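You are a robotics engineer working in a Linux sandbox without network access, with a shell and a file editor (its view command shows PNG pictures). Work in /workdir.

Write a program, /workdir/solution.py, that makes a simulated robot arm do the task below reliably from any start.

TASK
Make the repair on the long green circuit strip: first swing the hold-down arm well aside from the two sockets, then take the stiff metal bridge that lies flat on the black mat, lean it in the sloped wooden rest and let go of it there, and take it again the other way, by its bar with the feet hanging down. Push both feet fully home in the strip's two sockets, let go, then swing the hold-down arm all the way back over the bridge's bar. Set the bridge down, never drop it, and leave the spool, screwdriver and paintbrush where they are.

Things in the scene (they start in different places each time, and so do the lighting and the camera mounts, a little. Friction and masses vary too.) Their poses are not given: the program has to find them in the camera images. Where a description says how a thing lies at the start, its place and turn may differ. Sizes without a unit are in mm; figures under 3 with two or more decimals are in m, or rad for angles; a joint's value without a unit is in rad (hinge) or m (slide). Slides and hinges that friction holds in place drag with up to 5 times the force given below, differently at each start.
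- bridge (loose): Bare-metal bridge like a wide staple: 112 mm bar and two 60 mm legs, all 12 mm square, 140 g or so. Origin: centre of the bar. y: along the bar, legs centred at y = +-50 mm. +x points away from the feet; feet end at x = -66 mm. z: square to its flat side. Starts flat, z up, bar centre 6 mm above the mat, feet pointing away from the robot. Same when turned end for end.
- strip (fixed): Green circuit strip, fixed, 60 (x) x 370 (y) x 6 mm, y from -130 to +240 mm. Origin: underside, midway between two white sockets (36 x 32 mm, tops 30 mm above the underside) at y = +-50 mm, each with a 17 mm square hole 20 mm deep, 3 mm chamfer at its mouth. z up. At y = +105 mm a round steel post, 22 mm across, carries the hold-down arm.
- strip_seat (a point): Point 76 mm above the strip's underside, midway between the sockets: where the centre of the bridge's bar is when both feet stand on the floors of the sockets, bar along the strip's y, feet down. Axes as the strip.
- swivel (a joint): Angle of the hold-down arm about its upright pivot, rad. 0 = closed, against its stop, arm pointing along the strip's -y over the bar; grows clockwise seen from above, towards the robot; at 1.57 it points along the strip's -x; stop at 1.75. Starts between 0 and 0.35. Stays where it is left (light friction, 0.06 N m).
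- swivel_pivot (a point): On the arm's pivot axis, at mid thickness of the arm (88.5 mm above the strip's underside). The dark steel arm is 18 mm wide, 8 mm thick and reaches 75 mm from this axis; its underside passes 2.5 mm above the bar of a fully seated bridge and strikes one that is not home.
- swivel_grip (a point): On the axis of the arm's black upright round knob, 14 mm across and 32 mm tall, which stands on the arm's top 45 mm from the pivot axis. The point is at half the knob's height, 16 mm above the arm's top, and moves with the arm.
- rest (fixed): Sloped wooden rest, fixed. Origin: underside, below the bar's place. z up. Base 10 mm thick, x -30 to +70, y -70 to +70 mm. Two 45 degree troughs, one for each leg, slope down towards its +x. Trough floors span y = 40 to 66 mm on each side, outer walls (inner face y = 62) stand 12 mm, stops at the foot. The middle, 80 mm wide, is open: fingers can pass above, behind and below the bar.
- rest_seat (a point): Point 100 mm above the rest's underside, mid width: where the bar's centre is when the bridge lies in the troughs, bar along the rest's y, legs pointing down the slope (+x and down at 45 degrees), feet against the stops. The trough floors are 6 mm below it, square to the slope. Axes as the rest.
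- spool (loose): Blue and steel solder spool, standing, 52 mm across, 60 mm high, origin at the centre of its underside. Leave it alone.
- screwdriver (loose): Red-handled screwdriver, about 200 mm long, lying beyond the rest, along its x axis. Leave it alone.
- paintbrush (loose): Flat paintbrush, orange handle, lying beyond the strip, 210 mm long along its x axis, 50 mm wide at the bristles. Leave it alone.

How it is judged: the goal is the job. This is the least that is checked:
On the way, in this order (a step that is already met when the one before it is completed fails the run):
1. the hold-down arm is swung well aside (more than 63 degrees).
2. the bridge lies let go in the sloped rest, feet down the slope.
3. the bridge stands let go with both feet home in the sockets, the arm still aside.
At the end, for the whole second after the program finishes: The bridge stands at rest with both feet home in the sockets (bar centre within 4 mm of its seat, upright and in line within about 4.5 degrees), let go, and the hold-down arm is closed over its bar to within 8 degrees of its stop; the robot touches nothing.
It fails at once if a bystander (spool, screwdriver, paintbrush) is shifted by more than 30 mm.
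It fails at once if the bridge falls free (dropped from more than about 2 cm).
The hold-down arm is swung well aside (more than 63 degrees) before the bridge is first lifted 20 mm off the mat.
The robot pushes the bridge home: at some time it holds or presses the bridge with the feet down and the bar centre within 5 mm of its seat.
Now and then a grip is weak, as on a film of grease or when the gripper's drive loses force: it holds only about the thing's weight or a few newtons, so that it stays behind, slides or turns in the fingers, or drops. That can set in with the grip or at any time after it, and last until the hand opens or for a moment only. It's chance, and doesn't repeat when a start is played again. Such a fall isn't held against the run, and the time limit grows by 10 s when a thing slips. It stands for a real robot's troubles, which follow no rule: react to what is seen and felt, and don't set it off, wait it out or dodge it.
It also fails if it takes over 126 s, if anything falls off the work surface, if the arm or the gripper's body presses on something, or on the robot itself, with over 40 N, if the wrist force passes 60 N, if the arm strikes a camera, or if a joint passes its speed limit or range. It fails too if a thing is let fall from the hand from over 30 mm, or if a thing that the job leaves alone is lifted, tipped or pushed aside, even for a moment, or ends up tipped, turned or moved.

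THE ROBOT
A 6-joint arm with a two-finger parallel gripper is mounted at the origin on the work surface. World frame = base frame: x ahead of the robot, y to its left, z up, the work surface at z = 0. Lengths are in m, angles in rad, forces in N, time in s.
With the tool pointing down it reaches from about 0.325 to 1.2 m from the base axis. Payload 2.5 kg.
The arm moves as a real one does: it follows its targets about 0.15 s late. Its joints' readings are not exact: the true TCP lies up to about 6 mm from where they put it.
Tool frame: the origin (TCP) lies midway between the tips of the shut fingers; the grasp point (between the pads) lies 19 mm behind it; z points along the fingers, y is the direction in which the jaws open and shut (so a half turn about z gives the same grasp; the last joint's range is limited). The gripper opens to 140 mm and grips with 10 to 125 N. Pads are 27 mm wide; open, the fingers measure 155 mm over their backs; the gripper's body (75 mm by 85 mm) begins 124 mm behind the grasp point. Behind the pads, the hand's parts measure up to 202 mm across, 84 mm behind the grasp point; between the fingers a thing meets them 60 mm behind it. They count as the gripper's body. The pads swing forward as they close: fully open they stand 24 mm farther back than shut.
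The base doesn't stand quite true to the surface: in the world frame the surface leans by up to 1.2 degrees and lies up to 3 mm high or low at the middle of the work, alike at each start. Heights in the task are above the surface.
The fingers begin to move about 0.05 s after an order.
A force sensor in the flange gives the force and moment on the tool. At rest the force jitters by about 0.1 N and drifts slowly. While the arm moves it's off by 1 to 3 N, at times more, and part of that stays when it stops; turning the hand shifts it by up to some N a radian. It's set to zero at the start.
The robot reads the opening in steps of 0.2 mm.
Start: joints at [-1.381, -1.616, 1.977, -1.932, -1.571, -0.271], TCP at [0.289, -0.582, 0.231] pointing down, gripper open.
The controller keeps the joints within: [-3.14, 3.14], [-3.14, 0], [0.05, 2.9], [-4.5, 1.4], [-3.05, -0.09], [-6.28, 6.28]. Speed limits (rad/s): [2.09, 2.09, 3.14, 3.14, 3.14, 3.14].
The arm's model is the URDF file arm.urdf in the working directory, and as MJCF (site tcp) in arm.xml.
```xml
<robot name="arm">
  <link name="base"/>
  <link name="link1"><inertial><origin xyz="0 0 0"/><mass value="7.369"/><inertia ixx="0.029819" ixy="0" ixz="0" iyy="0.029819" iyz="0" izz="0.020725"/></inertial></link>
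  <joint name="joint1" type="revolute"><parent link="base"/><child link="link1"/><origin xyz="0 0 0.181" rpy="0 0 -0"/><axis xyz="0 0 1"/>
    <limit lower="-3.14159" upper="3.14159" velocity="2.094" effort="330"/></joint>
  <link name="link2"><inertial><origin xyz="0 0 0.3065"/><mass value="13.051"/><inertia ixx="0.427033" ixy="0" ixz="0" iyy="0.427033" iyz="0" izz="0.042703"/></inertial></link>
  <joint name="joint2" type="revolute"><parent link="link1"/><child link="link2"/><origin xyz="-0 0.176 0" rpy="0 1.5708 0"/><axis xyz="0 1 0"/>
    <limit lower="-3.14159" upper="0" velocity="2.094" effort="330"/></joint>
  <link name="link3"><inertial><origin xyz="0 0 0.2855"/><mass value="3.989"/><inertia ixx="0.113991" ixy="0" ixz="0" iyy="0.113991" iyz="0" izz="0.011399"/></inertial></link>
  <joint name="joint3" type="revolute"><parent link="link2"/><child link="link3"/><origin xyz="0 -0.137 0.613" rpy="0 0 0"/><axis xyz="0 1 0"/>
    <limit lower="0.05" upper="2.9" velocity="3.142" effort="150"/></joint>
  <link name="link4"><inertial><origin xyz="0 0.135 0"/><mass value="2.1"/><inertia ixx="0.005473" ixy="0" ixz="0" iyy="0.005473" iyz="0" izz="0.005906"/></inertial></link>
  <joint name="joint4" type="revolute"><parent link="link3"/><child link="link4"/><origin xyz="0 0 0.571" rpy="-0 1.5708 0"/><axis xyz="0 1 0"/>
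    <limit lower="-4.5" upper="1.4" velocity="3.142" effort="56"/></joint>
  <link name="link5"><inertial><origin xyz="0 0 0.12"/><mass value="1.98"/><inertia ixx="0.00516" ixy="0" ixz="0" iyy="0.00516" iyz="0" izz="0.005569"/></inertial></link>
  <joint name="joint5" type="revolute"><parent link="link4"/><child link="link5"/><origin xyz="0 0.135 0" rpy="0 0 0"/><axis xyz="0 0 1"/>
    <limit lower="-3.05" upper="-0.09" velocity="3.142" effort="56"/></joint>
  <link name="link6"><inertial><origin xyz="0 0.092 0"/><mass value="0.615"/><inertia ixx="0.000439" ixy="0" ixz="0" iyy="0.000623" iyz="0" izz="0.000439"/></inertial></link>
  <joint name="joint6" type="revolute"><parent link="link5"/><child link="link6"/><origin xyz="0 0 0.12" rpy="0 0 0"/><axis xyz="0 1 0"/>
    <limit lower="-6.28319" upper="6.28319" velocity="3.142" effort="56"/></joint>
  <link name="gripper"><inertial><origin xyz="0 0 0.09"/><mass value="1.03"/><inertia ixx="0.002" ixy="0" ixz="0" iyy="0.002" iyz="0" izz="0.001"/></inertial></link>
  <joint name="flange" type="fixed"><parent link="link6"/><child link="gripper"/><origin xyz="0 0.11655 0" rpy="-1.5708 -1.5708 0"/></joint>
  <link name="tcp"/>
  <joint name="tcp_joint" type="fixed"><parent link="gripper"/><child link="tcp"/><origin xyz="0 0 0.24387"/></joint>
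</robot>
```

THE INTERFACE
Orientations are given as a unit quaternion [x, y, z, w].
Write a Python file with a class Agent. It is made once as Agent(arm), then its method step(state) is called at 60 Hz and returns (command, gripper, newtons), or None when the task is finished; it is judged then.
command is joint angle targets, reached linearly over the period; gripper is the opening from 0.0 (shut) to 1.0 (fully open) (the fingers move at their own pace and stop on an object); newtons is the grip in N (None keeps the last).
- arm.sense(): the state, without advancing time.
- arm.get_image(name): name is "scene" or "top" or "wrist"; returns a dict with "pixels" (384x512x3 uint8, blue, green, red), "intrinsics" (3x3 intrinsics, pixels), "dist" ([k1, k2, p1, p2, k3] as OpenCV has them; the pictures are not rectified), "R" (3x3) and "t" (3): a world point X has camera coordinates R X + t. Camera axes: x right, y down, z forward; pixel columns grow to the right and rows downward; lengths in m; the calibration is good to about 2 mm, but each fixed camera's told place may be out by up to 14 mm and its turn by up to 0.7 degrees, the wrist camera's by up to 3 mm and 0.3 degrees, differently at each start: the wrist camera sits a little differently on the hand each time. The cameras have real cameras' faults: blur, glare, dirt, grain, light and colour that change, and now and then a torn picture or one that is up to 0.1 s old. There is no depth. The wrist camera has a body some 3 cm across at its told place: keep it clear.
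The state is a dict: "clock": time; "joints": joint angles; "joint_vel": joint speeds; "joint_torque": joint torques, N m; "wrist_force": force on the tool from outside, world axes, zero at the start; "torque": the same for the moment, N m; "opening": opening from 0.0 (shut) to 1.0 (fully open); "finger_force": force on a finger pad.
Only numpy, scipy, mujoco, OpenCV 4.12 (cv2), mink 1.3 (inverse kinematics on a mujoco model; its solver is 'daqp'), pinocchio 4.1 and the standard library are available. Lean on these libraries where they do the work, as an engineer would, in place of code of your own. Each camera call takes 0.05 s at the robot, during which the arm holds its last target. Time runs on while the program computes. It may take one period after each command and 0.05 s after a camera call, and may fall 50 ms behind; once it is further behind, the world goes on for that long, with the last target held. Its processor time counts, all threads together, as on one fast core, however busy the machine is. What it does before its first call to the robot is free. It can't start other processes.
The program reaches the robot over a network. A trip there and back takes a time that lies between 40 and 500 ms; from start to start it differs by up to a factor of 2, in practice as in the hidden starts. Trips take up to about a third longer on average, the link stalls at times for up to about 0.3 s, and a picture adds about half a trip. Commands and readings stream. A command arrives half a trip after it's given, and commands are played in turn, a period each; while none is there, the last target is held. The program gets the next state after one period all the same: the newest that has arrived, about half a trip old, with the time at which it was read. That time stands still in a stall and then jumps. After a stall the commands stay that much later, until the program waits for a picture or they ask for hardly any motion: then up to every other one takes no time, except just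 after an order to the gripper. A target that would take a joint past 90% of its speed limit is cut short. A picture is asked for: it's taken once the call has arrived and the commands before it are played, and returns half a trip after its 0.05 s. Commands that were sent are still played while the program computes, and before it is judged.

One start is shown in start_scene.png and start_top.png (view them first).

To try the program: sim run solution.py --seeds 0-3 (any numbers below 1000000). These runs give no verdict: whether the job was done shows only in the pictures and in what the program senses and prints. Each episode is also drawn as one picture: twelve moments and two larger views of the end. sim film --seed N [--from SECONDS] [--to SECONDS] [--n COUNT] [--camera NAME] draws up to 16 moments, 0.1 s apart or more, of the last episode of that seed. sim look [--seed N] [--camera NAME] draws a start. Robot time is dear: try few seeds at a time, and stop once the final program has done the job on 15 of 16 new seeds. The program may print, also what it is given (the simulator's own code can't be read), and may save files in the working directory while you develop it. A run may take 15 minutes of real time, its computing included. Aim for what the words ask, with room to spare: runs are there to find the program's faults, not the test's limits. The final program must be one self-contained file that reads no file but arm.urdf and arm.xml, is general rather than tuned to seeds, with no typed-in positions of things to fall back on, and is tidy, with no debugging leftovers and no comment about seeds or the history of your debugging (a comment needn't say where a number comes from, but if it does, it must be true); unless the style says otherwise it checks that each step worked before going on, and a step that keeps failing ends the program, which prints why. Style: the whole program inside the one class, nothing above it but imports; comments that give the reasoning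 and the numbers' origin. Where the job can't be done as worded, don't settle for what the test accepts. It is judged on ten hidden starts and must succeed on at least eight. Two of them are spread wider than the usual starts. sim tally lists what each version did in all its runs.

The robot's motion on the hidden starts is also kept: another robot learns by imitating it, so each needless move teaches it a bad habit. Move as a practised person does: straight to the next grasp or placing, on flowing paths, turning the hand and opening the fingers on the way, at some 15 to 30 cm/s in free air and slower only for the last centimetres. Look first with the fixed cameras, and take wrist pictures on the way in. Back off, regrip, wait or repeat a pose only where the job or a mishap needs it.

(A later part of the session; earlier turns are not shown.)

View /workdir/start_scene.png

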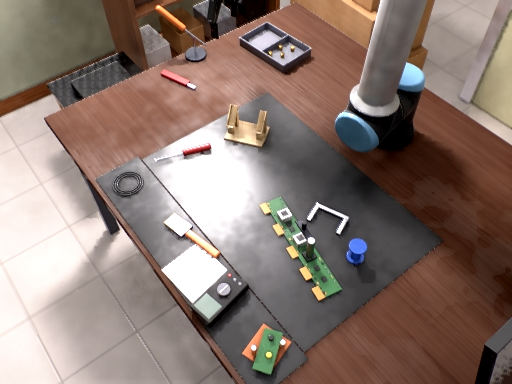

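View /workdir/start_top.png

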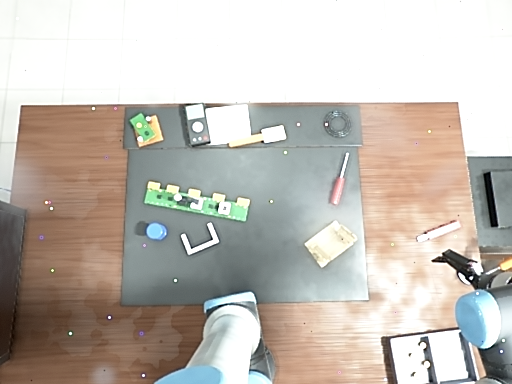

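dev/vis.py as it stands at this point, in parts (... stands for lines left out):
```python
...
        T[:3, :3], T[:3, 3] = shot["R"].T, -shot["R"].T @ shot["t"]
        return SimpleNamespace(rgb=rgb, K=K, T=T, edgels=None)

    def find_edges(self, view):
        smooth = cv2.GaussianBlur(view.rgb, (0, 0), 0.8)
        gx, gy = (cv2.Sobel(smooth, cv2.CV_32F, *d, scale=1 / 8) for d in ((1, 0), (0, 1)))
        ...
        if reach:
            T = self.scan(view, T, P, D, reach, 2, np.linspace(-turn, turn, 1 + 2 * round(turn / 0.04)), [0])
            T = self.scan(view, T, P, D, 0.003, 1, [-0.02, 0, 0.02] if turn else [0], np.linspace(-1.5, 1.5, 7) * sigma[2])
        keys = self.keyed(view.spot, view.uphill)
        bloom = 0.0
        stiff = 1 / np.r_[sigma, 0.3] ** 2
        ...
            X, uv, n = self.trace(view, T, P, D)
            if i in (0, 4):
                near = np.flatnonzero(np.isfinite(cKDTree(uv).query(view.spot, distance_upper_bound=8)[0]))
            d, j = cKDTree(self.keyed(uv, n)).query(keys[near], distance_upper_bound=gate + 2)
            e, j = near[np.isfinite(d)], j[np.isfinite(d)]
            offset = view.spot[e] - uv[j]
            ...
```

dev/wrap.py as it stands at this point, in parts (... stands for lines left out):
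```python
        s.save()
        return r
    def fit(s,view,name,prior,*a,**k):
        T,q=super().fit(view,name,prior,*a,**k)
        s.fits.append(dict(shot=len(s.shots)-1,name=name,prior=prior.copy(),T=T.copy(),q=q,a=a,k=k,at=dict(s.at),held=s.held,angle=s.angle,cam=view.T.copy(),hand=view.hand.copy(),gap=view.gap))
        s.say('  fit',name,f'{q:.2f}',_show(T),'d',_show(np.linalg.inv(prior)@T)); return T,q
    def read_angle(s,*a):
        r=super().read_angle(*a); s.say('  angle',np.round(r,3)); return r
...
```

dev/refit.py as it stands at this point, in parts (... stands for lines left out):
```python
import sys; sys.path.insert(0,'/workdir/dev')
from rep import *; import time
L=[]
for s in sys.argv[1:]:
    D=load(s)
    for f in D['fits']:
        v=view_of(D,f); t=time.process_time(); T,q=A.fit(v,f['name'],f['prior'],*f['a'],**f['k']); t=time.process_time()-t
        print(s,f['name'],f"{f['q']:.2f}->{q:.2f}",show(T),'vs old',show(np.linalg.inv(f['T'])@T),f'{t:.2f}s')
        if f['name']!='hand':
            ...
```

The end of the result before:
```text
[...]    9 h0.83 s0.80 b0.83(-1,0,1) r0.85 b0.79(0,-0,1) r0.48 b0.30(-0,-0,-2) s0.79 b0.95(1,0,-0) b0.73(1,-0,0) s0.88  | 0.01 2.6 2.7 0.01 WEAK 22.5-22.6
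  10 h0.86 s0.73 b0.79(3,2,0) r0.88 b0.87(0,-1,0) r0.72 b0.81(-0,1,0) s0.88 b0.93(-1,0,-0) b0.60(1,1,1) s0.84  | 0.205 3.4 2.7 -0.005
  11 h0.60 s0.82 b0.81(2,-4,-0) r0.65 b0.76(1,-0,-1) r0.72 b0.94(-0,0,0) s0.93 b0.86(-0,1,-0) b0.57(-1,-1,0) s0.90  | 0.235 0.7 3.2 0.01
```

```bash
cd /workdir; dev/sum.sh 8 | head -32; dev/sum.sh 9 6 >/dev/null; python - <<'E'
import cv2
a=cv2.imread('/workdir/a8.png'); cv2.imwrite('/workdir/a8.png',a[:1500])
E
python dev/tr.py 8 12.8 20.5 12; sim film --seed 8 --from 12.5 --to 24 --n 12 --camera wrist
```

View /workdir/a8.png

View /workdir/b9.png

View /workdir/a9.png

```text
== 8
  0.94   fit hand 0.82 [ 291.0 -581.1  232.6  180.0    0.0  -63.6] d [-0.1 -2.3 -1.4 -0.0 -0.0  0.0]
  6.33   fit strip 0.82 [649.5 157.7   3.2  -0.1   0.8   6.4] d [-5.6  6.5  0.3  0.1  0.0 -1.6]
  6.33   angle 0.07
 11.73   fit bridge 0.94 [ 417.1   71.8   12.7    0.2   -0.8 -170.5] d [-3.5  0.2  0.1  0.0  0.0  3.5]
 15.96   fit rest 0.61 [ 518.0 -322.6    6.8    0.6    0.6   63.6] d [ 1.1  1.6 -0.1 -0.0 -0.0 -2.4]
 15.96   fit bridge 0.65 [ 519.2 -324.2  146.2   -0.6  -45.4 -113.5] d [ 1.3 -0.2 -1.3  0.4 -0.0 -0.0]
 15.96   fit bridge 0.93 [ 516.4 -327.8  141.8 -175.0  -44.4   59.3] d [-1.6 -1.1 -1.2 -0.0 -0.0 -1.5]
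 15.96   fit bridge 0.92 [ 516.8 -326.5  143.1 -178.4  -44.6   64.2] d [ 0.4  1.0 -1.2 -0.0 -0.0  0.7]
 15.96   fit bridge 0.86 [ 515.2 -329.4  139.8 -171.1  -43.8   53.7] d [-5.1 -3.0 -1.2 -0.0 -0.0 -3.2]
 15.96   fit bridge 0.77 [ 524.4 -314.1  157.9 -168.2  -43.4   49.7] d [-0.6  1.1  0.4  0.1  0.1 -0.2]
 15.96   fit bridge 0.79 [ 522.4 -317.6  153.9 -173.5  -44.2   57.3] d [-0.4  0.7  0.5  0.1  0.0 -0.1]
 20.40   -> press 7.1
 21.69   fit rest 0.75 [ 516.3 -323.5    7.1    0.6    0.6   63.5] d [-1.6  1.1  0.3  0.0  0.0 -0.1]
 21.69   fit bridge 0.30 [ 517.2 -324.0  105.9   -0.9  -45.6 -115.9] d [-0.1  0.0 -1.6 -0.0 -0.0 -0.0]
 22.99   MISHAP in close the fingers closed on nothing
 22.99   MISHAP in take_hold the fingers closed on nothing
 22.99   MISHAP in take_upright the fingers closed on nothing
 24.84   fit bridge 0.63 [ 522.1 -343.5  103.1    0.3  -46.7 -117.0] d [-3.3 -1.0 -0.7  0.5 -1.1 -0.7]
 24.84   fit bridge 0.64 [ 522.0 -343.3  104.2    0.6  -47.4 -117.2] d [-2.8 -1.3 -1.3  0.6 -1.7 -0.9]
 24.84   fit bridge 0.53 [ 574.1 -235.8   63.9    3.2  -52.6 -128.8] d [ 4.7 -2.5  0.8  0.6 -3.4 -2.7]
 24.84   fit bridge 0.43 [ 586.5 -243.4   62.7  -14.8  -42.9 -112.3] d [-3.1  0.4  2.5  6.0 -9.4 -3.9]
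 24.84   fit bridge 0.40 [ 532.2 -301.8   13.8    0.3   -0.2  153.4] d [-0.4 -0.1  1.0 -0.4  0.4 -0.2]
 24.84   fit bridge 0.11 [ 524.8 -297.6   12.8   -0.5    0.9  -26.6] d [ 0.6  0.3 -0.0  0.1  0.3 -1.2]
 24.84   fit bridge 0.48 [ 585.9 -245.1   66.7  -16.6  -49.3 -109.8] d [-0.7  5.6 -1.2  1.1 -3.3 -1.5]
 28.36   fit bridge 0.47 [ 507.1 -329.3  110.1   -0.6  -50.6 -116.5] d [  0.6 -19.6   8.3  -0.8  -3.2   0.4]
 30.00   MISHAP in close the fingers closed on nothing
 30.00   MISHAP in take_hold the fingers closed on nothing
 30.00   MISHAP in take the fingers closed on nothing
 31.77   fit bridge 0.64 [ 511.4 -340.5  108.0    1.1  -51.8 -117.6] d [-1.9 -4.7 -1.1  1.0 -1.2 -0.7]
 31.77   fit bridge 0.54 [ 514.3 -340.9  114.1    1.3  -40.9 -117.6] d [ 3.0 -9.2  6.8  1.0  4.7 -1.2]
 31.77   fit bridge 0.48 [ 572.4 -236.5   64.5    4.1  -51.6 -129.7] d [ 4.9 -2.1 -0.9  1.3 -0.4 -2.8]
12.81 [417.2   71.81  21.62] cmd [417.03  71.78  10.67] F [-1.35  1.6   0.52] M [ 0.02 -0.05  0.03] gap 45.0/38 ff 0.0
13.01 [416.94  71.81  12.46] cmd [417.03  71.78  10.67] F [-1.14  1.03  0.1 ] M [ 0.03 -0.03  0.03] gap 41.4/7 ff 0.0
13.20 [416.99  71.79  10.81] cmd [417.03  71.78  10.67] F [-1.42  2.17 -0.21] M [ 0.02 -0.04  0.03] gap 21.2/0 ff 0.0
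13.40 [417.21  71.74  10.83] cmd [417.08  71.77  13.27] F [-2.43  1.95  4.5 ] M [0.1  0.41 0.03] gap 10.8/0 ff 17.7
13.59 [417.21  71.74  10.85] cmd [418.39  67.34  35.34] F [-1.75  1.81  2.89] M [0.04 0.15 0.03] gap 10.8/0 ff 17.5
13.81 [416.76  71.75  17.18] cmd [428.76  27.55  52.28] F [-0.69  2.39 -2.4 ] M [0.05 0.02 0.03] gap 10.8/0 ff 17.2
14.02 [420.36  59.1   38.39] cmd [441.74 -23.13  65.65] F [-2.52  3.86 -0.19] M [0.28 0.06 0.03] gap 10.8/0 ff 17.2
14.21 [430.73  20.59  53.47] cmd [454.76 -73.82  78.99] F [-0.5  2.  -0.1] M [ 0.15 -0.26  0.01] gap 10.8/0 ff 17.2
14.40 [442.82 -26.62  66.41] cmd [ 467.84 -124.51   92.31] F [ 0.76  1.53 -0.31] M [ 0.24 -0.53  0.  ] gap 10.8/0 ff 17.2
14.60 [455.7  -77.24  79.71] cmd [ 480.99 -175.22  105.61] F [1.73 1.05 0.55] M [ 0.45 -0.74 -0.01] gap 10.8/0 ff 17.2
14.75 [ 465.43 -115.28   89.64] cmd [ 494.25 -225.95  118.89] F [ 2.49  1.39 -0.21] M [ 0.65 -0.87 -0.04] gap 10.8/0 ff 17.2
15.01 [ 481.67 -177.77  105.94] cmd [ 507.65 -276.71  132.13] F [3.23 0.51 2.27] M [ 1.04 -0.98 -0.08] gap 10.8/0 ff 17.2
15.21 [ 493.74 -223.74  117.84] cmd [ 518.46 -318.94  143.6 ] F [4.77 1.89 0.01] M [ 1.3  -1.02 -0.09] gap 10.8/0 ff 17.2
15.41 [ 507.35 -274.09  130.75] cmd [ 519.88 -325.06  145.41] F [6.1  2.92 1.54] M [ 1.59 -0.98 -0.08] gap 10.8/0 ff 17.2
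15.60 [ 517.16 -312.91  141.29] cmd [ 519.88 -325.06  145.41] F [6.28 1.65 1.8 ] M [ 1.7  -0.91 -0.04] gap 10.8/0 ff 17.2
16.71 [ 519.8  -324.99  145.26] cmd [ 518.9  -325.51  143.64] F [6.46 3.02 2.  ] M [ 1.92 -0.87 -0.13] gap 10.8/0 ff 17.2
16.91 [ 519.61 -324.93  144.9 ] cmd [ 518.4  -325.44  140.23] F [6.49 3.49 1.46] M [ 2.02 -0.92 -0.13] gap 10.8/0 ff 17.2
17.10 [ 517.8  -325.28  141.13] cmd [ 518.42 -324.88  137.46] F [6.42 3.68 2.41] M [ 1.79 -0.84 -0.12] gap 10.8/0 ff 17.2
17.31 [ 517.04 -325.44  137.36] cmd [ 518.39 -324.28  134.87] F [5.5  0.57 1.58] M [ 1.   -0.5  -0.09] gap 10.8/0 ff 17.2
17.49 [ 517.01 -324.49  134.51] cmd [ 518.36 -323.81  132.51] F [ 5.02 -1.48 -0.19] M [ 0.28 -0.15 -0.07] gap 10.8/0 ff 17.2
17.60 [ 517.06 -323.73  133.03] cmd [ 518.68 -324.64  129.97] F [ 3.82 -1.25 -0.96] M [-0.15  0.06 -0.06] gap 10.8/0 ff 17.2
17.91 [ 517.5  -323.46  131.19] cmd [ 518.86 -325.29  120.27] F [ 3.79 -0.54 -3.17] M [-0.97  0.52 -0.04] gap 10.8/0 ff 17.2
18.10 [ 518.02 -322.87  129.8 ] cmd [ 518.85 -325.26  115.16] F [ 3.6  -1.84 -5.  ] M [-1.64  0.93 -0.04] gap 10.8/0 ff 17.2
18.31 [ 518.46 -325.16  123.16] cmd [ 518.85 -325.26  115.11] F [ 3.92 -2.09 -6.13] M [-1.84  1.08 -0.03] gap 10.8/0 ff 17.2
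18.51 [ 518.69 -325.18  116.33] cmd [ 518.85 -325.27  114.84] F [ 3.86 -1.35 -6.18] M [-1.81  1.07 -0.03] gap 10.8/0 ff 17.2
18.69 [ 518.78 -325.2   115.14] cmd [ 518.85 -325.28  113.44] F [ 4.31 -1.17 -6.27] M [-1.8   1.05 -0.02] gap 10.8/0 ff 17.2
18.88 [ 518.8  -325.23  114.58] cmd [ 518.85 -325.28  112.87] F [ 3.71 -0.82 -5.88] M [-1.79  1.04 -0.03] gap 10.8/0 ff 17.2
19.09 [ 518.8  -325.22  113.39] cmd [ 518.86 -325.28  111.69] F [ 4.02 -1.07 -6.33] M [-1.79  1.04 -0.03] gap 10.8/0 ff 17.2
19.30 [ 518.8  -325.25  112.42] cmd [ 518.86 -325.29  110.71] F [ 4.04 -1.16 -5.71] M [-1.79  1.04 -0.02] gap 10.8/0 ff 17.2
19.51 [ 518.8  -325.24  111.39] cmd [ 518.86 -325.29  109.68] F [ 4.2  -1.14 -5.75] M [-1.79  1.04 -0.03] gap 10.8/0 ff 17.2
19.71 [ 518.8  -325.24  110.41] cmd [ 518.86 -325.28  108.7 ] F [ 4.04 -0.8  -5.62] M [-1.78  1.05 -0.02] gap 10.8/0 ff 17.2
19.91 [ 518.8  -325.24  109.47] cmd [ 518.86 -325.28  107.77] F [ 3.59 -1.25 -5.93] M [-1.79  1.05 -0.02] gap 10.8/0 ff 17.2
20.10 [ 518.93 -325.13  108.7 ] cmd [ 518.85 -325.28  106.99] F [ 4.75  1.75 -0.96] M [0.04 0.12 0.12] gap 10.8/0 ff 17.3
20.31 [ 519.18 -324.93  108.05] cmd [ 518.91 -325.22  106.67] F [6.7  5.45 6.5 ] M [ 2.65 -1.19  0.36] gap 10.8/0 ff 17.6
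picture: /workdir/pics/part_0_8.png
```

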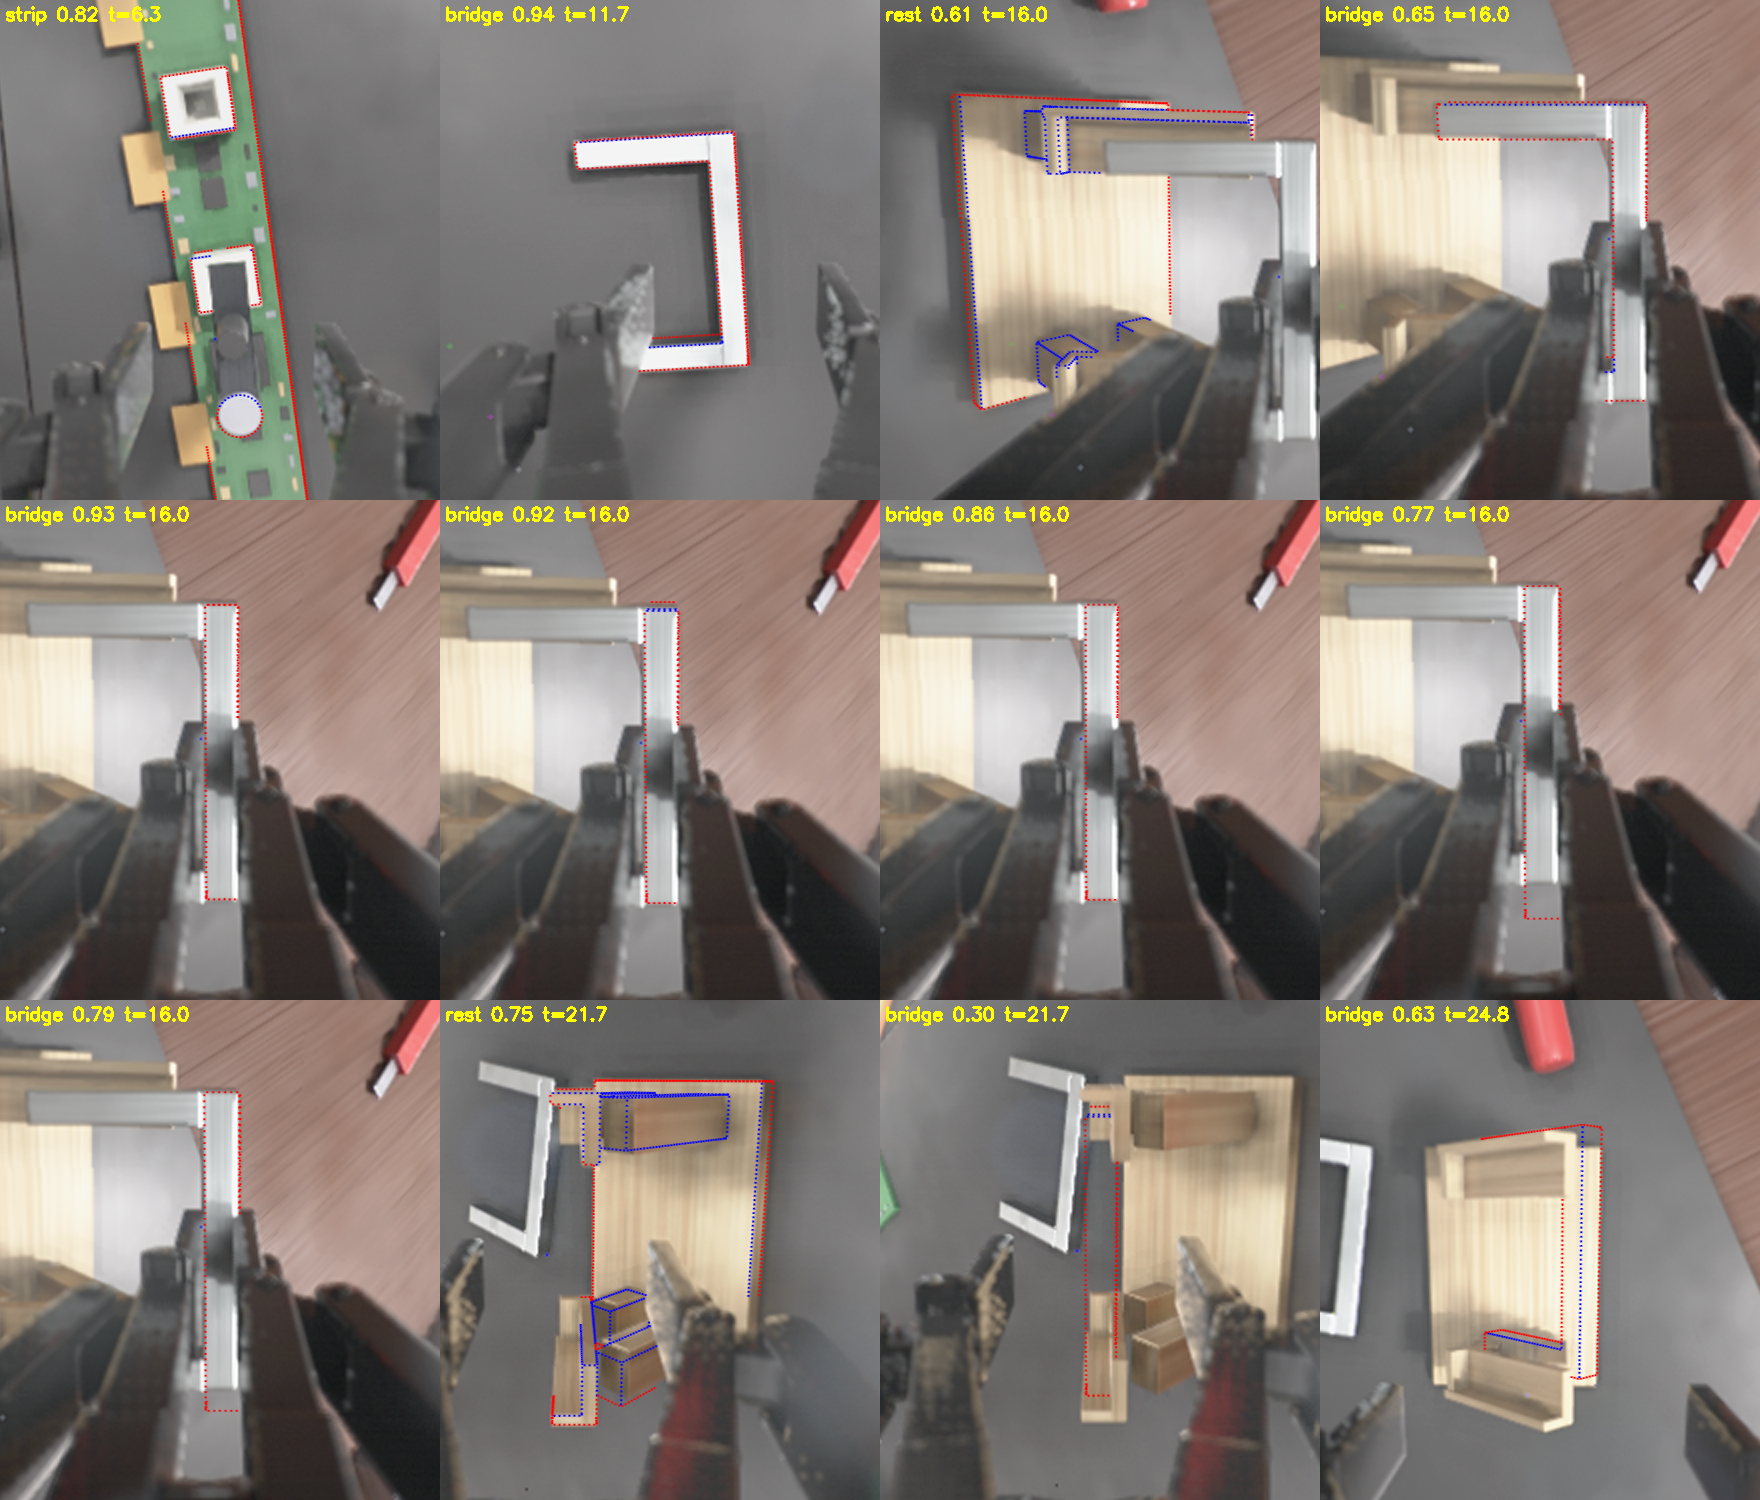

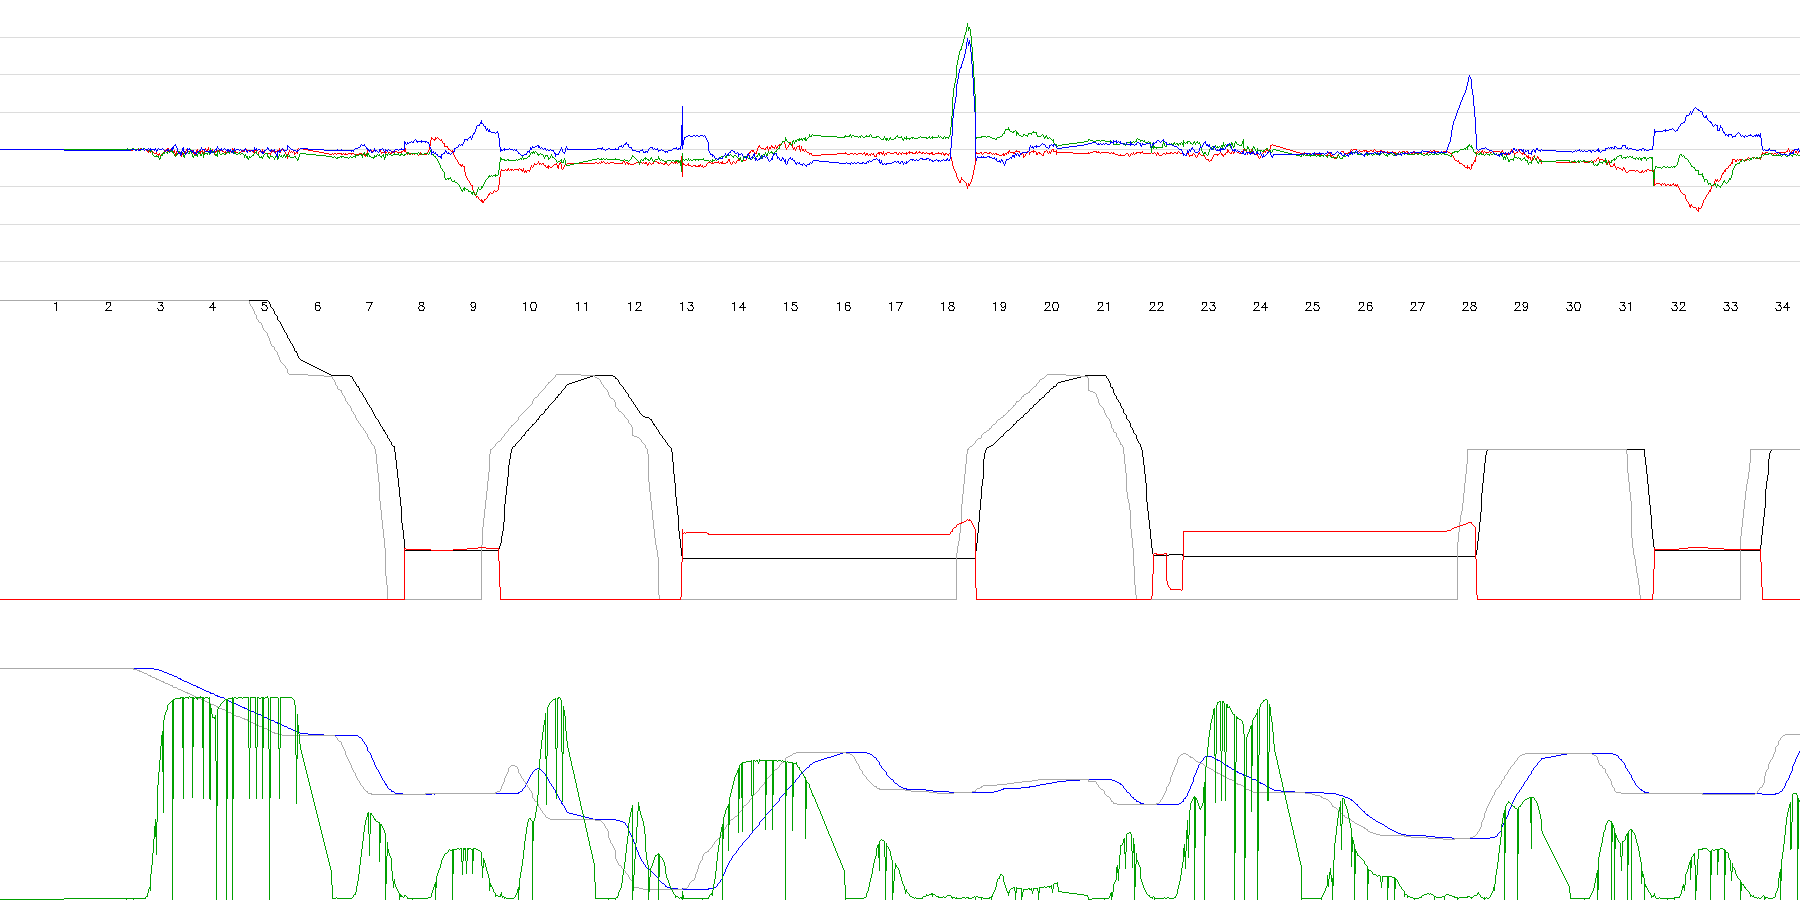

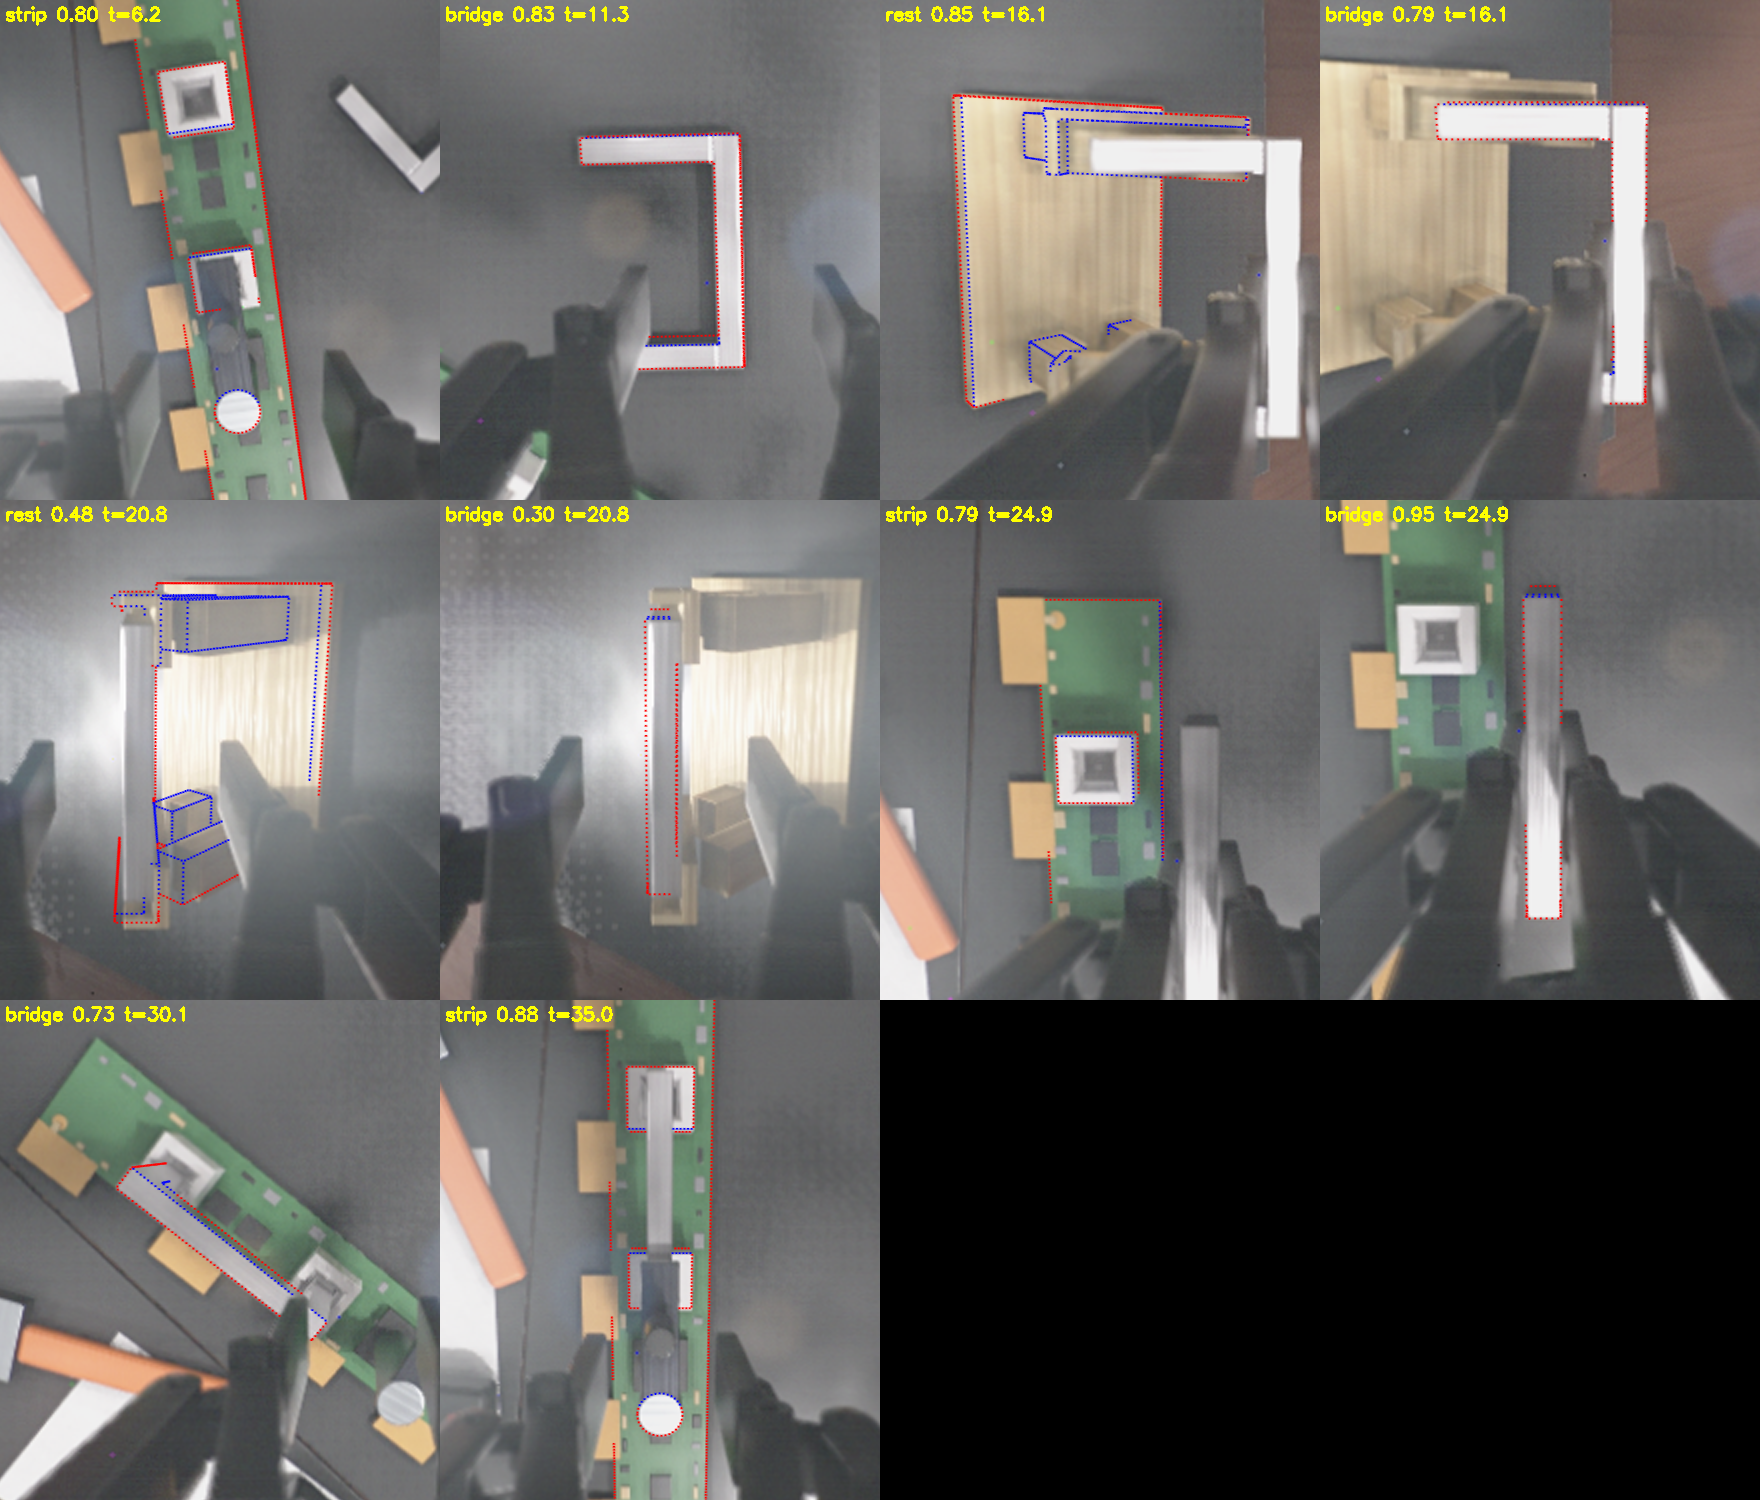

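```bash
cd /workdir; python - <<'E'
s=open('solution.py').read()
def rep(a,b):
    global s
    assert a in s,a
    s=s.replace(a,b)
def between(a,b,new):
    global s
    i=s.index(a); j=s.index(b,i); s=s[:i]+new+s[j:]
between('    def find_bridge(self):','    # ---------------------------------------------------------------- grasps','''    def find_bridge(self):
        """After a slip or a miss: looks from above for where the bridge now is, and goes on from there."""
        self.felt_home = False
        self.searches += 1
        yield from self.release()
        last, found = self.at.pop("bridge"), None
        try:
            if self.searches != 2:
                found = yield from self.look_about(last)
            if found is None:
                # It is out of the wrist camera's sight, or that has misled once: clear the fixed cameras' view.
                yield from self.travel(self.home, leave=0.03)
                yield from self.wait(0.2)
                last = self.search([self.picture("top"), self.picture("scene")], "bridge",
                                   self.on_surface(*last[:2, 3], self.BAR / 2)[:3, 3], self.CIRCLE, slack=6)[0]
                found = yield from self.look_about(last)
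        finally:
            self.at["bridge"] = bridge = last if found is None else found
        if found is None:
            raise self.Mishap("the bridge is nowhere to be seen")
        # Of its two like poses: flat side up or, if it stands, with its y as in the sockets.
        if (bridge[2, 2] if abs(bridge[2, 2]) > 0.4 else -bridge[1, 1]) < 0:
            self.at["bridge"] = bridge = bridge @ self.pose(axes="x", angles=np.pi)
        self.askew = not self.lies_flat(bridge)
        if not self.askew:
            self.shift(["bridge"], np.zeros(3))
        if self.is_at(bridge, "rest", self.LEANING):
            self.at["bridge"] = self.at["rest"] @ self.LEANING
            yield from self.travel(self.at["bridge"] @ self.grip(np.pi / 2, -0.016), self.LOOK_GAP)
            return self.take_upright
        # One that has dropped into the sockets is taken again too, and pushed home.
        return self.take

    def look_about(self, last):
        """The bridge's pose as the wrist camera sees it from above where it last was, or None."""
        above = self.pose((*last[:2, 3], 0.17), "ZX", (self.heading(self.tcp())[0], np.pi))
        yield from self.travel(above @ self.pose((-0.05, 0, 0)), self.STROKE, leave=0.03)
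        view = yield from self.look()
        self.forget_edges(view)
        flat = self.search([view], "bridge", self.on_surface(*last[:2, 3], self.BAR / 2)[:3, 3], self.CIRCLE, least=0)
        likely = [flat[0], last, self.at["rest"] @ self.LEANING, self.at["strip"] @ self.SEATED]
        best = self.recognise(view, likely, 0.008, 0.04, (6, 6, 3, 40, 40, 60))
        if best.share < 0.7:
            best = max(best, self.recognise(view, self.landings(last), 0.04, 0.08, self.ASKEW),
                       key=lambda fit: fit.evidence)
        return best.pose if best.share > self.SEEN else None

    def lies_flat(self, bridge):
        return abs(bridge[2, 2]) > 0.995 and bridge[2, 3] < self.on_surface(*bridge[:2, 3])[2, 3] + 0.011

''')
s=s.replace("self.fallen","self.askew").replace("ANYHOW","ASKEW")
rep('''        self.askew = self.leaned = self.felt_home = False
''','''        self.askew = self.leaned = self.felt_home = self.pried = False
        self.searches = 0          # for the bridge, since it was last held
''')
rep('''        self.felt = self.felt[''','''        self.pried |= self.opening() > self.BAR + 0.002
        self.felt = self.felt[''')
rep('''        self.held = np.linalg.inv(grip)
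''','''        self.held, self.pried, self.searches = np.linalg.inv(grip), False, 0
''')
rep("        circle = np.radians(np.arange(0, 360, 6))\n","")
s=s.replace("circle[::3]","self.CIRCLE[::3]").replace(", circle",", self.CIRCLE")
rep('''    BODIES =''','''    CIRCLE = np.radians(np.arange(0, 360, 6))
    BODIES =''')
rep("yaws, slack=2):","yaws, slack=2, least=0.2):")
rep('''        if total.max() < 0.2:      # true finds score 0.35 to 0.9''','''        if total.max() < least:    # true finds score 0.3 to 0.9''')
between('    def landings(self','    # ---------------------------------------------------------------- pictures','''    def landings(self, start):
        """Ways in which the bridge could have come to rest against other things: it is dropped in the model
        from where it was lost, with random nudges."""
        rng, poses = np.random.default_rng(0), []
        for _ in range(150):
            nudged = self.pose(rng.normal(0, 0.008, 3) + (0, 0, 0.015)) @ start
            self.arrange({**self.at, "swivel": self.swivel(self.angle),
                          "bridge": nudged @ self.pose(axes="xyz", angles=rng.normal(0, 0.2, 3))})
            self.data.qvel[:] = 0
            self.data.qvel[-6:] = rng.normal(0, (0.15, 0.15, 0.05, 2, 2, 2))
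            mujoco.mj_step(self.model, self.data, 400)
            T = self.pose(self.data.qpos[-7:-4])
            T[:3, :3] = self.data.body("bridge").xmat.reshape(3, 3)
            if not self.lies_flat(T):
                poses.append(T)
        return poses

''')
between('    def see_held(self','    def read_angle','''    def see_held(self, view):
        """Measures how the bridge lies in the hand. The pads centre and square it, but a weak grip may have let
        it slide or turn on them, or, if the fingers were felt to be pried apart, roll a quarter turn."""
        axes, centre = view.hand[:3, :3], self.held[:3, 3]
        best = self.fit(view, "bridge", view.hand @ self.held, 0.004, 0, (3, 0.7, 3, 8, 15, 4), axes)
        if best.share < 0.6 or self.pried:
            guesses = [view.hand @ self.pose(centre + (0, 0, slide), "YX", (pitch, roll)) @ self.pose(-centre)
                       @ self.held for slide in np.arange(-0.018, 0.02, 0.006) if centre[2] + slide < 0.005
                       for pitch in np.linspace(-0.6, 0.6, 13) for roll in (0, np.pi / 2)[:1 + self.pried]]
            other = self.recognise(view, guesses, 0.008, 0, (8, 0.7, 4, 8, 60, 4), axes)
            if other.share > 0.7 and other.evidence > best.evidence + 15:
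                best = other
        if best.share > self.SEEN:
            self.held = np.linalg.inv(view.hand) @ best.pose

''')
rep('''            T, score = self.fit(view, name, self.at[name], reach, turn, sigma)
            if score > self.SEEN:
                self.at[name] = T
''','''            fit = self.fit(view, name, self.at[name], reach, turn, sigma)
            if fit.share > self.SEEN:
                self.at[name] = fit.pose
''')
rep('''        hand, score = self.fit(view, "hand", view.hand, 0.005, 0, (2, 2, 2, 3, 3, 3))
''','''        pads = self.fit(view, "hand", view.hand, 0.005, 0, (2, 2, 2, 3, 3, 3))
        hand = pads.pose if pads.share > 0.25 else view.hand
''')
rep("np.linalg.inv(hand if score > 0.25 else view.hand)","np.linalg.inv(hand)")
rep('''        self.at["bridge"], score = self.fit(view, "bridge", self.at["rest"] @ self.LEANING, 0.006, 0,
                                            (1, 1, 1, 5, 5, 5))
        if score < 0.25:
            raise self.Mishap("the bridge is not lying in the rest")
        self.leaned = True
''','''        bridge = self.fit(view, "bridge", self.at["rest"] @ self.LEANING, 0.006, 0, (1, 1, 1, 5, 5, 5))
        self.at["bridge"] = bridge.pose
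        if bridge.share < 0.35:
            raise self.Mishap("the bridge is not seen lying in the rest")
''')
rep('''        yield from self.take_hold(grip)
        return self.insert

''','''        yield from self.take_hold(grip)
        self.leaned = True
        return self.insert

''')
rep('''        bridge, score = self.fit(view, "bridge", self.at["strip"] @ self.SEATED, 0.012, 0, (3, 3, 3, 30, 30, 30))
        if not (self.is_at(bridge, "strip", self.SEATED) if score > self.SEEN else self.felt_home):''','''        bridge = self.fit(view, "bridge", self.at["strip"] @ self.SEATED, 0.012, 0, (3, 3, 3, 30, 30, 30))
        if not (self.is_at(bridge.pose, "strip", self.SEATED) if bridge.share > self.SEEN else self.felt_home):''')
between('    def recognise(self','        sigma = np.array(sigma) / 1000','''    def forget_edges(self, view):
        """Drops the edges that the rest and the strip account for, lest they pass for the bridge's."""
        known = [self.trace(view, self.at[name], self.outline(view, name, self.at[name]))[1:]
                 for name in ("rest", "strip")]
        tree = cKDTree(np.vstack([self.keyed(*traced) for traced in known]))
        view.weight[tree.query(self.keyed(view.spot, view.uphill))[0] < 3] = 0
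        self.map_edges(view)

    def recognise(self, view, guesses, reach, turn, sigma, axes=np.eye(3)):
        """Fits the bridge from the six most promising of many guesses; returns the best supported fit."""
        ranked = []
        for T in guesses:
            outline = self.outline(view, "bridge", T)
            if outline.rim.sum() >= 40:
                T, score = self.scan(view, T, outline, reach, turn, stride=3)
                ranked.append(((score - 0.15) * outline.rim.sum(), T))
        ranked.sort(key=lambda guess: -guess[0])
        return max((self.fit(view, "bridge", T, 0.004, 0, sigma, axes) for _, T in ranked[:6]),
                   key=lambda fit: fit.evidence, default=self.UNSEEN)

    @staticmethod
    def keyed(uv, n):
        """Place and doubled direction in one vector, so that nearness counts both."""
        return np.c_[uv, 4 * (n[:, 0] ** 2 - n[:, 1] ** 2), 8 * n[:, 0] * n[:, 1]]

    def fit(self, view, name, prior, reach, turn, sigma, axes=np.eye(3)):
        """The thing's pose; the share of its rim that was found; and the evidence, the count of rim points found
        beyond the 30% that chance gives, by which unlike poses can be compared.

        After a scan, each edge point of the picture is tied to the nearest like-directed one of the model,
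        and robust Gauss-Newton steps close the gaps. `sigma`, along `axes`, says how firmly the prior holds.
        A seventh unknown, the bloom, is how far bright faces spread over dark ones; left out, it would pass
        for nearness."""
''')
s=s.replace("return prior, 0.0","return self.UNSEEN")
rep('''
        def keyed(uv, n):          # place and doubled direction, so that nearness counts both
            return np.c_[uv, 4 * (n[:, 0] ** 2 - n[:, 1] ** 2), 8 * n[:, 0] * n[:, 1]]

''','')
rep("= keyed(view.spot","= self.keyed(view.spot"); rep("cKDTree(keyed(uv","cKDTree(self.keyed(uv")
rep("        return T, outline.rim[np.unique(j[(np.abs(miss) < 1) & (support > 0.03)])].sum() / outline.rim.sum()","""        found, sought = outline.rim[np.unique(j[(np.abs(miss) < 1) & (support > 0.03)])].sum(), outline.rim.sum()
        return SimpleNamespace(pose=T, share=found / sought, evidence=found - 0.3 * sought)""")
rep("T = self.scan(view, T, outline, 0.003, min(turn, 0.02), np.linspace(-1.5, 1.5, 5) * sigma[2], 1)[0]","T = self.scan(view, T, outline, min(reach, 0.006), min(turn, 0.02), np.linspace(-2, 2, 5) * sigma[2], 1)[0]")
rep('''
    # Mixes of blue''','''    UNSEEN = SimpleNamespace(pose=None, share=0.0, evidence=0.0)

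    # Mixes of blue''')
rep('''        self.at["bridge"] = bridge.pose
        if bridge.share < 0.35:
            raise self.Mishap("the bridge is not seen lying in the rest")
''','''        if bridge.share < 0.35:
            raise self.Mishap("the bridge is not seen lying in the rest")
        self.at["bridge"] = bridge.pose
''')
rep('''    @staticmethod
    def find_edges(view):''','''    def find_edges(self, view):''')
between("        view.maps = np.zeros((8,)","    def outline(",'''        self.map_edges(view)

    @staticmethod
    def map_edges(view):
        """Blurred maps of the edges' weights for eight directions, for quick scans."""
        view.maps = np.zeros((8,) + view.colour.shape[:2], np.float32)
        u, v = np.round(view.spot).astype(int).clip(0, np.array(view.colour.shape[1::-1]) - 1).T
        for k, layer in enumerate(view.maps):
            layer[v, u] = view.weight * (view.uphill @ [np.cos(k * np.pi / 8), np.sin(k * np.pi / 8)]) ** 16
            layer[:] = cv2.GaussianBlur(cv2.dilate(layer, np.ones((3, 3))), (0, 0), 1.0)

''')
rep('''that way, weights that level off for strong edges, and blurred
        maps for eight directions."""''','''that way, and weights that level off for strong edges."""''')
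rep("self.press(0.01, 3)","self.press(0.01, 3, lead=0.0012)"); rep("self.press(0.011, 7)","self.press(0.011, 7, lead=0.0018)")
rep("def press(self, distance, newtons):","def press(self, distance, newtons, lead):"); rep("gone + 0.0017,","gone + lead,")
rep('''is 13 to 17 N per mm, and news of it takes half a second, or longer in a
        stall, so the target never leads the arm's last reported place by more than 1.7 mm."""''','''is up to 13 N per mm in the sockets and 24 in the rest, and news of it takes
        half a second, longer in a stall; so the target is never more than `lead` ahead of the reported place."""''')
open('solution.py','w').write(s)
w=open('dev/wrap.py').read()
w=w.replace("        T,q=super().fit(view,name,prior,*a,**k)\n","        r=super().fit(view,name,prior,*a,**k); T=prior if r.pose is None else r.pose; q=r.share\n").replace("f'{q:.2f}',_show(T),'d',_show(np.linalg.inv(prior)@T)); return T,q","f'{q:.2f} e{r.evidence:.0f}',_show(T),'d',_show(np.linalg.inv(prior)@T)); return r")
open('dev/wrap.py','w').write(w)
r=open('dev/refit.py').read()
r=r.replace("T,q=A.fit(v,f['name'],f['prior'],*f['a'],**f['k']);","r=A.fit(v,f['name'],f['prior'],*f['a'],**f['k']); T,q=r.pose,r.share;")
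r=r.replace("    for f in D['fits']:","    for f in D['fits'][:11]:")
r=r.replace("        print(s,","        if np.abs(show(np.linalg.inv(f['T'])@T)[:3]).max()>.7 or t>.08: print(s,")
open('dev/refit.py','w').write(r)
E
python dev/refit.py 0 1 2 3 4 5 6 7 9 10 11
cat > dev/rec.py <<'E'
import sys; sys.path.insert(0,'/workdir/dev')
from rep import *; import time
D=load(8); L=[]; seen=set()
for f in D['fits']:
    if f['gap']>0.09 and f['name']=='bridge' and f['shot'] not in seen and len(seen)<4:
        seen.add(f['shot']); v=view_of(D,f); last=A.at.pop('bridge'); t=time.process_time()
        A.forget_edges(v)
        flat=A.search([v],'bridge',A.on_surface(*last[:2,3],.006)[:3,3],A.CIRCLE,least=0)[0]
        for n,g in (('flat',[flat]),('last',[last]),('lean',[A.at['rest']@A.LEANING]),('seat',[A.at['strip']@A.SEATED])):
            r=A.recognise(v,g,.008,.04,(6,6,3,40,40,60)); print(n,round(r.share,2),round(r.evidence),end=' | ')
            if n=='flat' and r.pose is not None: L.append(draw(v,[('bridge',r.pose)],1,(512,384)))
        r=A.recognise(v,A.landings(last),.04,.08,A.ASKEW); print('land',round(r.share,2),round(r.evidence),time.process_time()-t)
cv2.imwrite('a.png',sheet(L,2))
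E
python dev/rec.py
```

View /workdir/a.png

```text
0 bridge 0.20->0.29 [666.2  48.2  81.1  99.7 -89.3  65.3] vs old [-0.2  1.  -0.   0.1  0.  -0.1] 0.01s
0 bridge 0.72->0.72 [ 458.4 -205.8  105.6   -0.6  -46.9 -116.9] vs old [-0.7 -0.2 -1.1 -0.4 -2.8  0.2] 0.02s
0 bridge 0.72->0.72 [ 458.4 -205.8  105.6   -0.6  -46.9 -116.9] vs old [-0.7 -0.2 -1.1 -0.4 -2.8  0.2] 0.02s
1 bridge 0.49->0.81 [ 493.7 -274.3  108.2   -0.4  -45.7 -128.6] vs old [ 0.3 -0.7  1.2  0.1  0.   0. ] 0.02s
2 bridge 0.65->0.67 [ 615.4 -223.7  106.5   -0.9  -45.4  -96.9] vs old [-0.1  0.1  0.8  0.3 -0.   0. ] 0.02s
3 strip 0.68->0.77 [691.6 -29.9   3.6  -0.1   0.8   1.8] vs old [ 1.9  1.6  0.3  0.  -0.  -0. ] 0.05s
3 bridge 0.72->0.80 [ 473.8 -351.6  108.5   -0.8  -45.5 -113.3] vs old [-0.   0.2  1.  -0.1  0.   0. ] 0.02s
6 bridge 0.59->0.65 [ 642.5 -274.   150.1  177.3  -44.7   64.2] vs old [-3.3 -4.  -0.1  0.  -0.  -3.8] 0.02s
9 rest 0.48->0.65 [ 402.2 -316.3    9.4    0.8    0.3   85.8] vs old [-5.4 -0.   0.1 -0.   0.  -0. ] 0.05s
11 rest 0.65->0.54 [ 435.5 -346.5    7.9    0.3    0.8   35.6] vs old [ 3.  -0.  -0.2  0.   0.   0.1] 0.06s
flat 0.61 90 | last 0.58 59 | lean 0.59 60 | seat 0.0 0 | land 0.49 51 2.19833801
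flat 0.59 86 | last 0.59 59 | lean 0.57 57 | seat 0.0 0 | land 0.68 69 2.0800730889999994
flat 0.52 59 | last 0.44 28 | lean 0.54 50 | seat 0.0 0 | land 0.38 20 2.1290162289999994
flat 0.7 124 | last 0.12 -27 | lean 0.36 13 | seat 0.0 0 | land 0.41 16 1.7050526799999997
```

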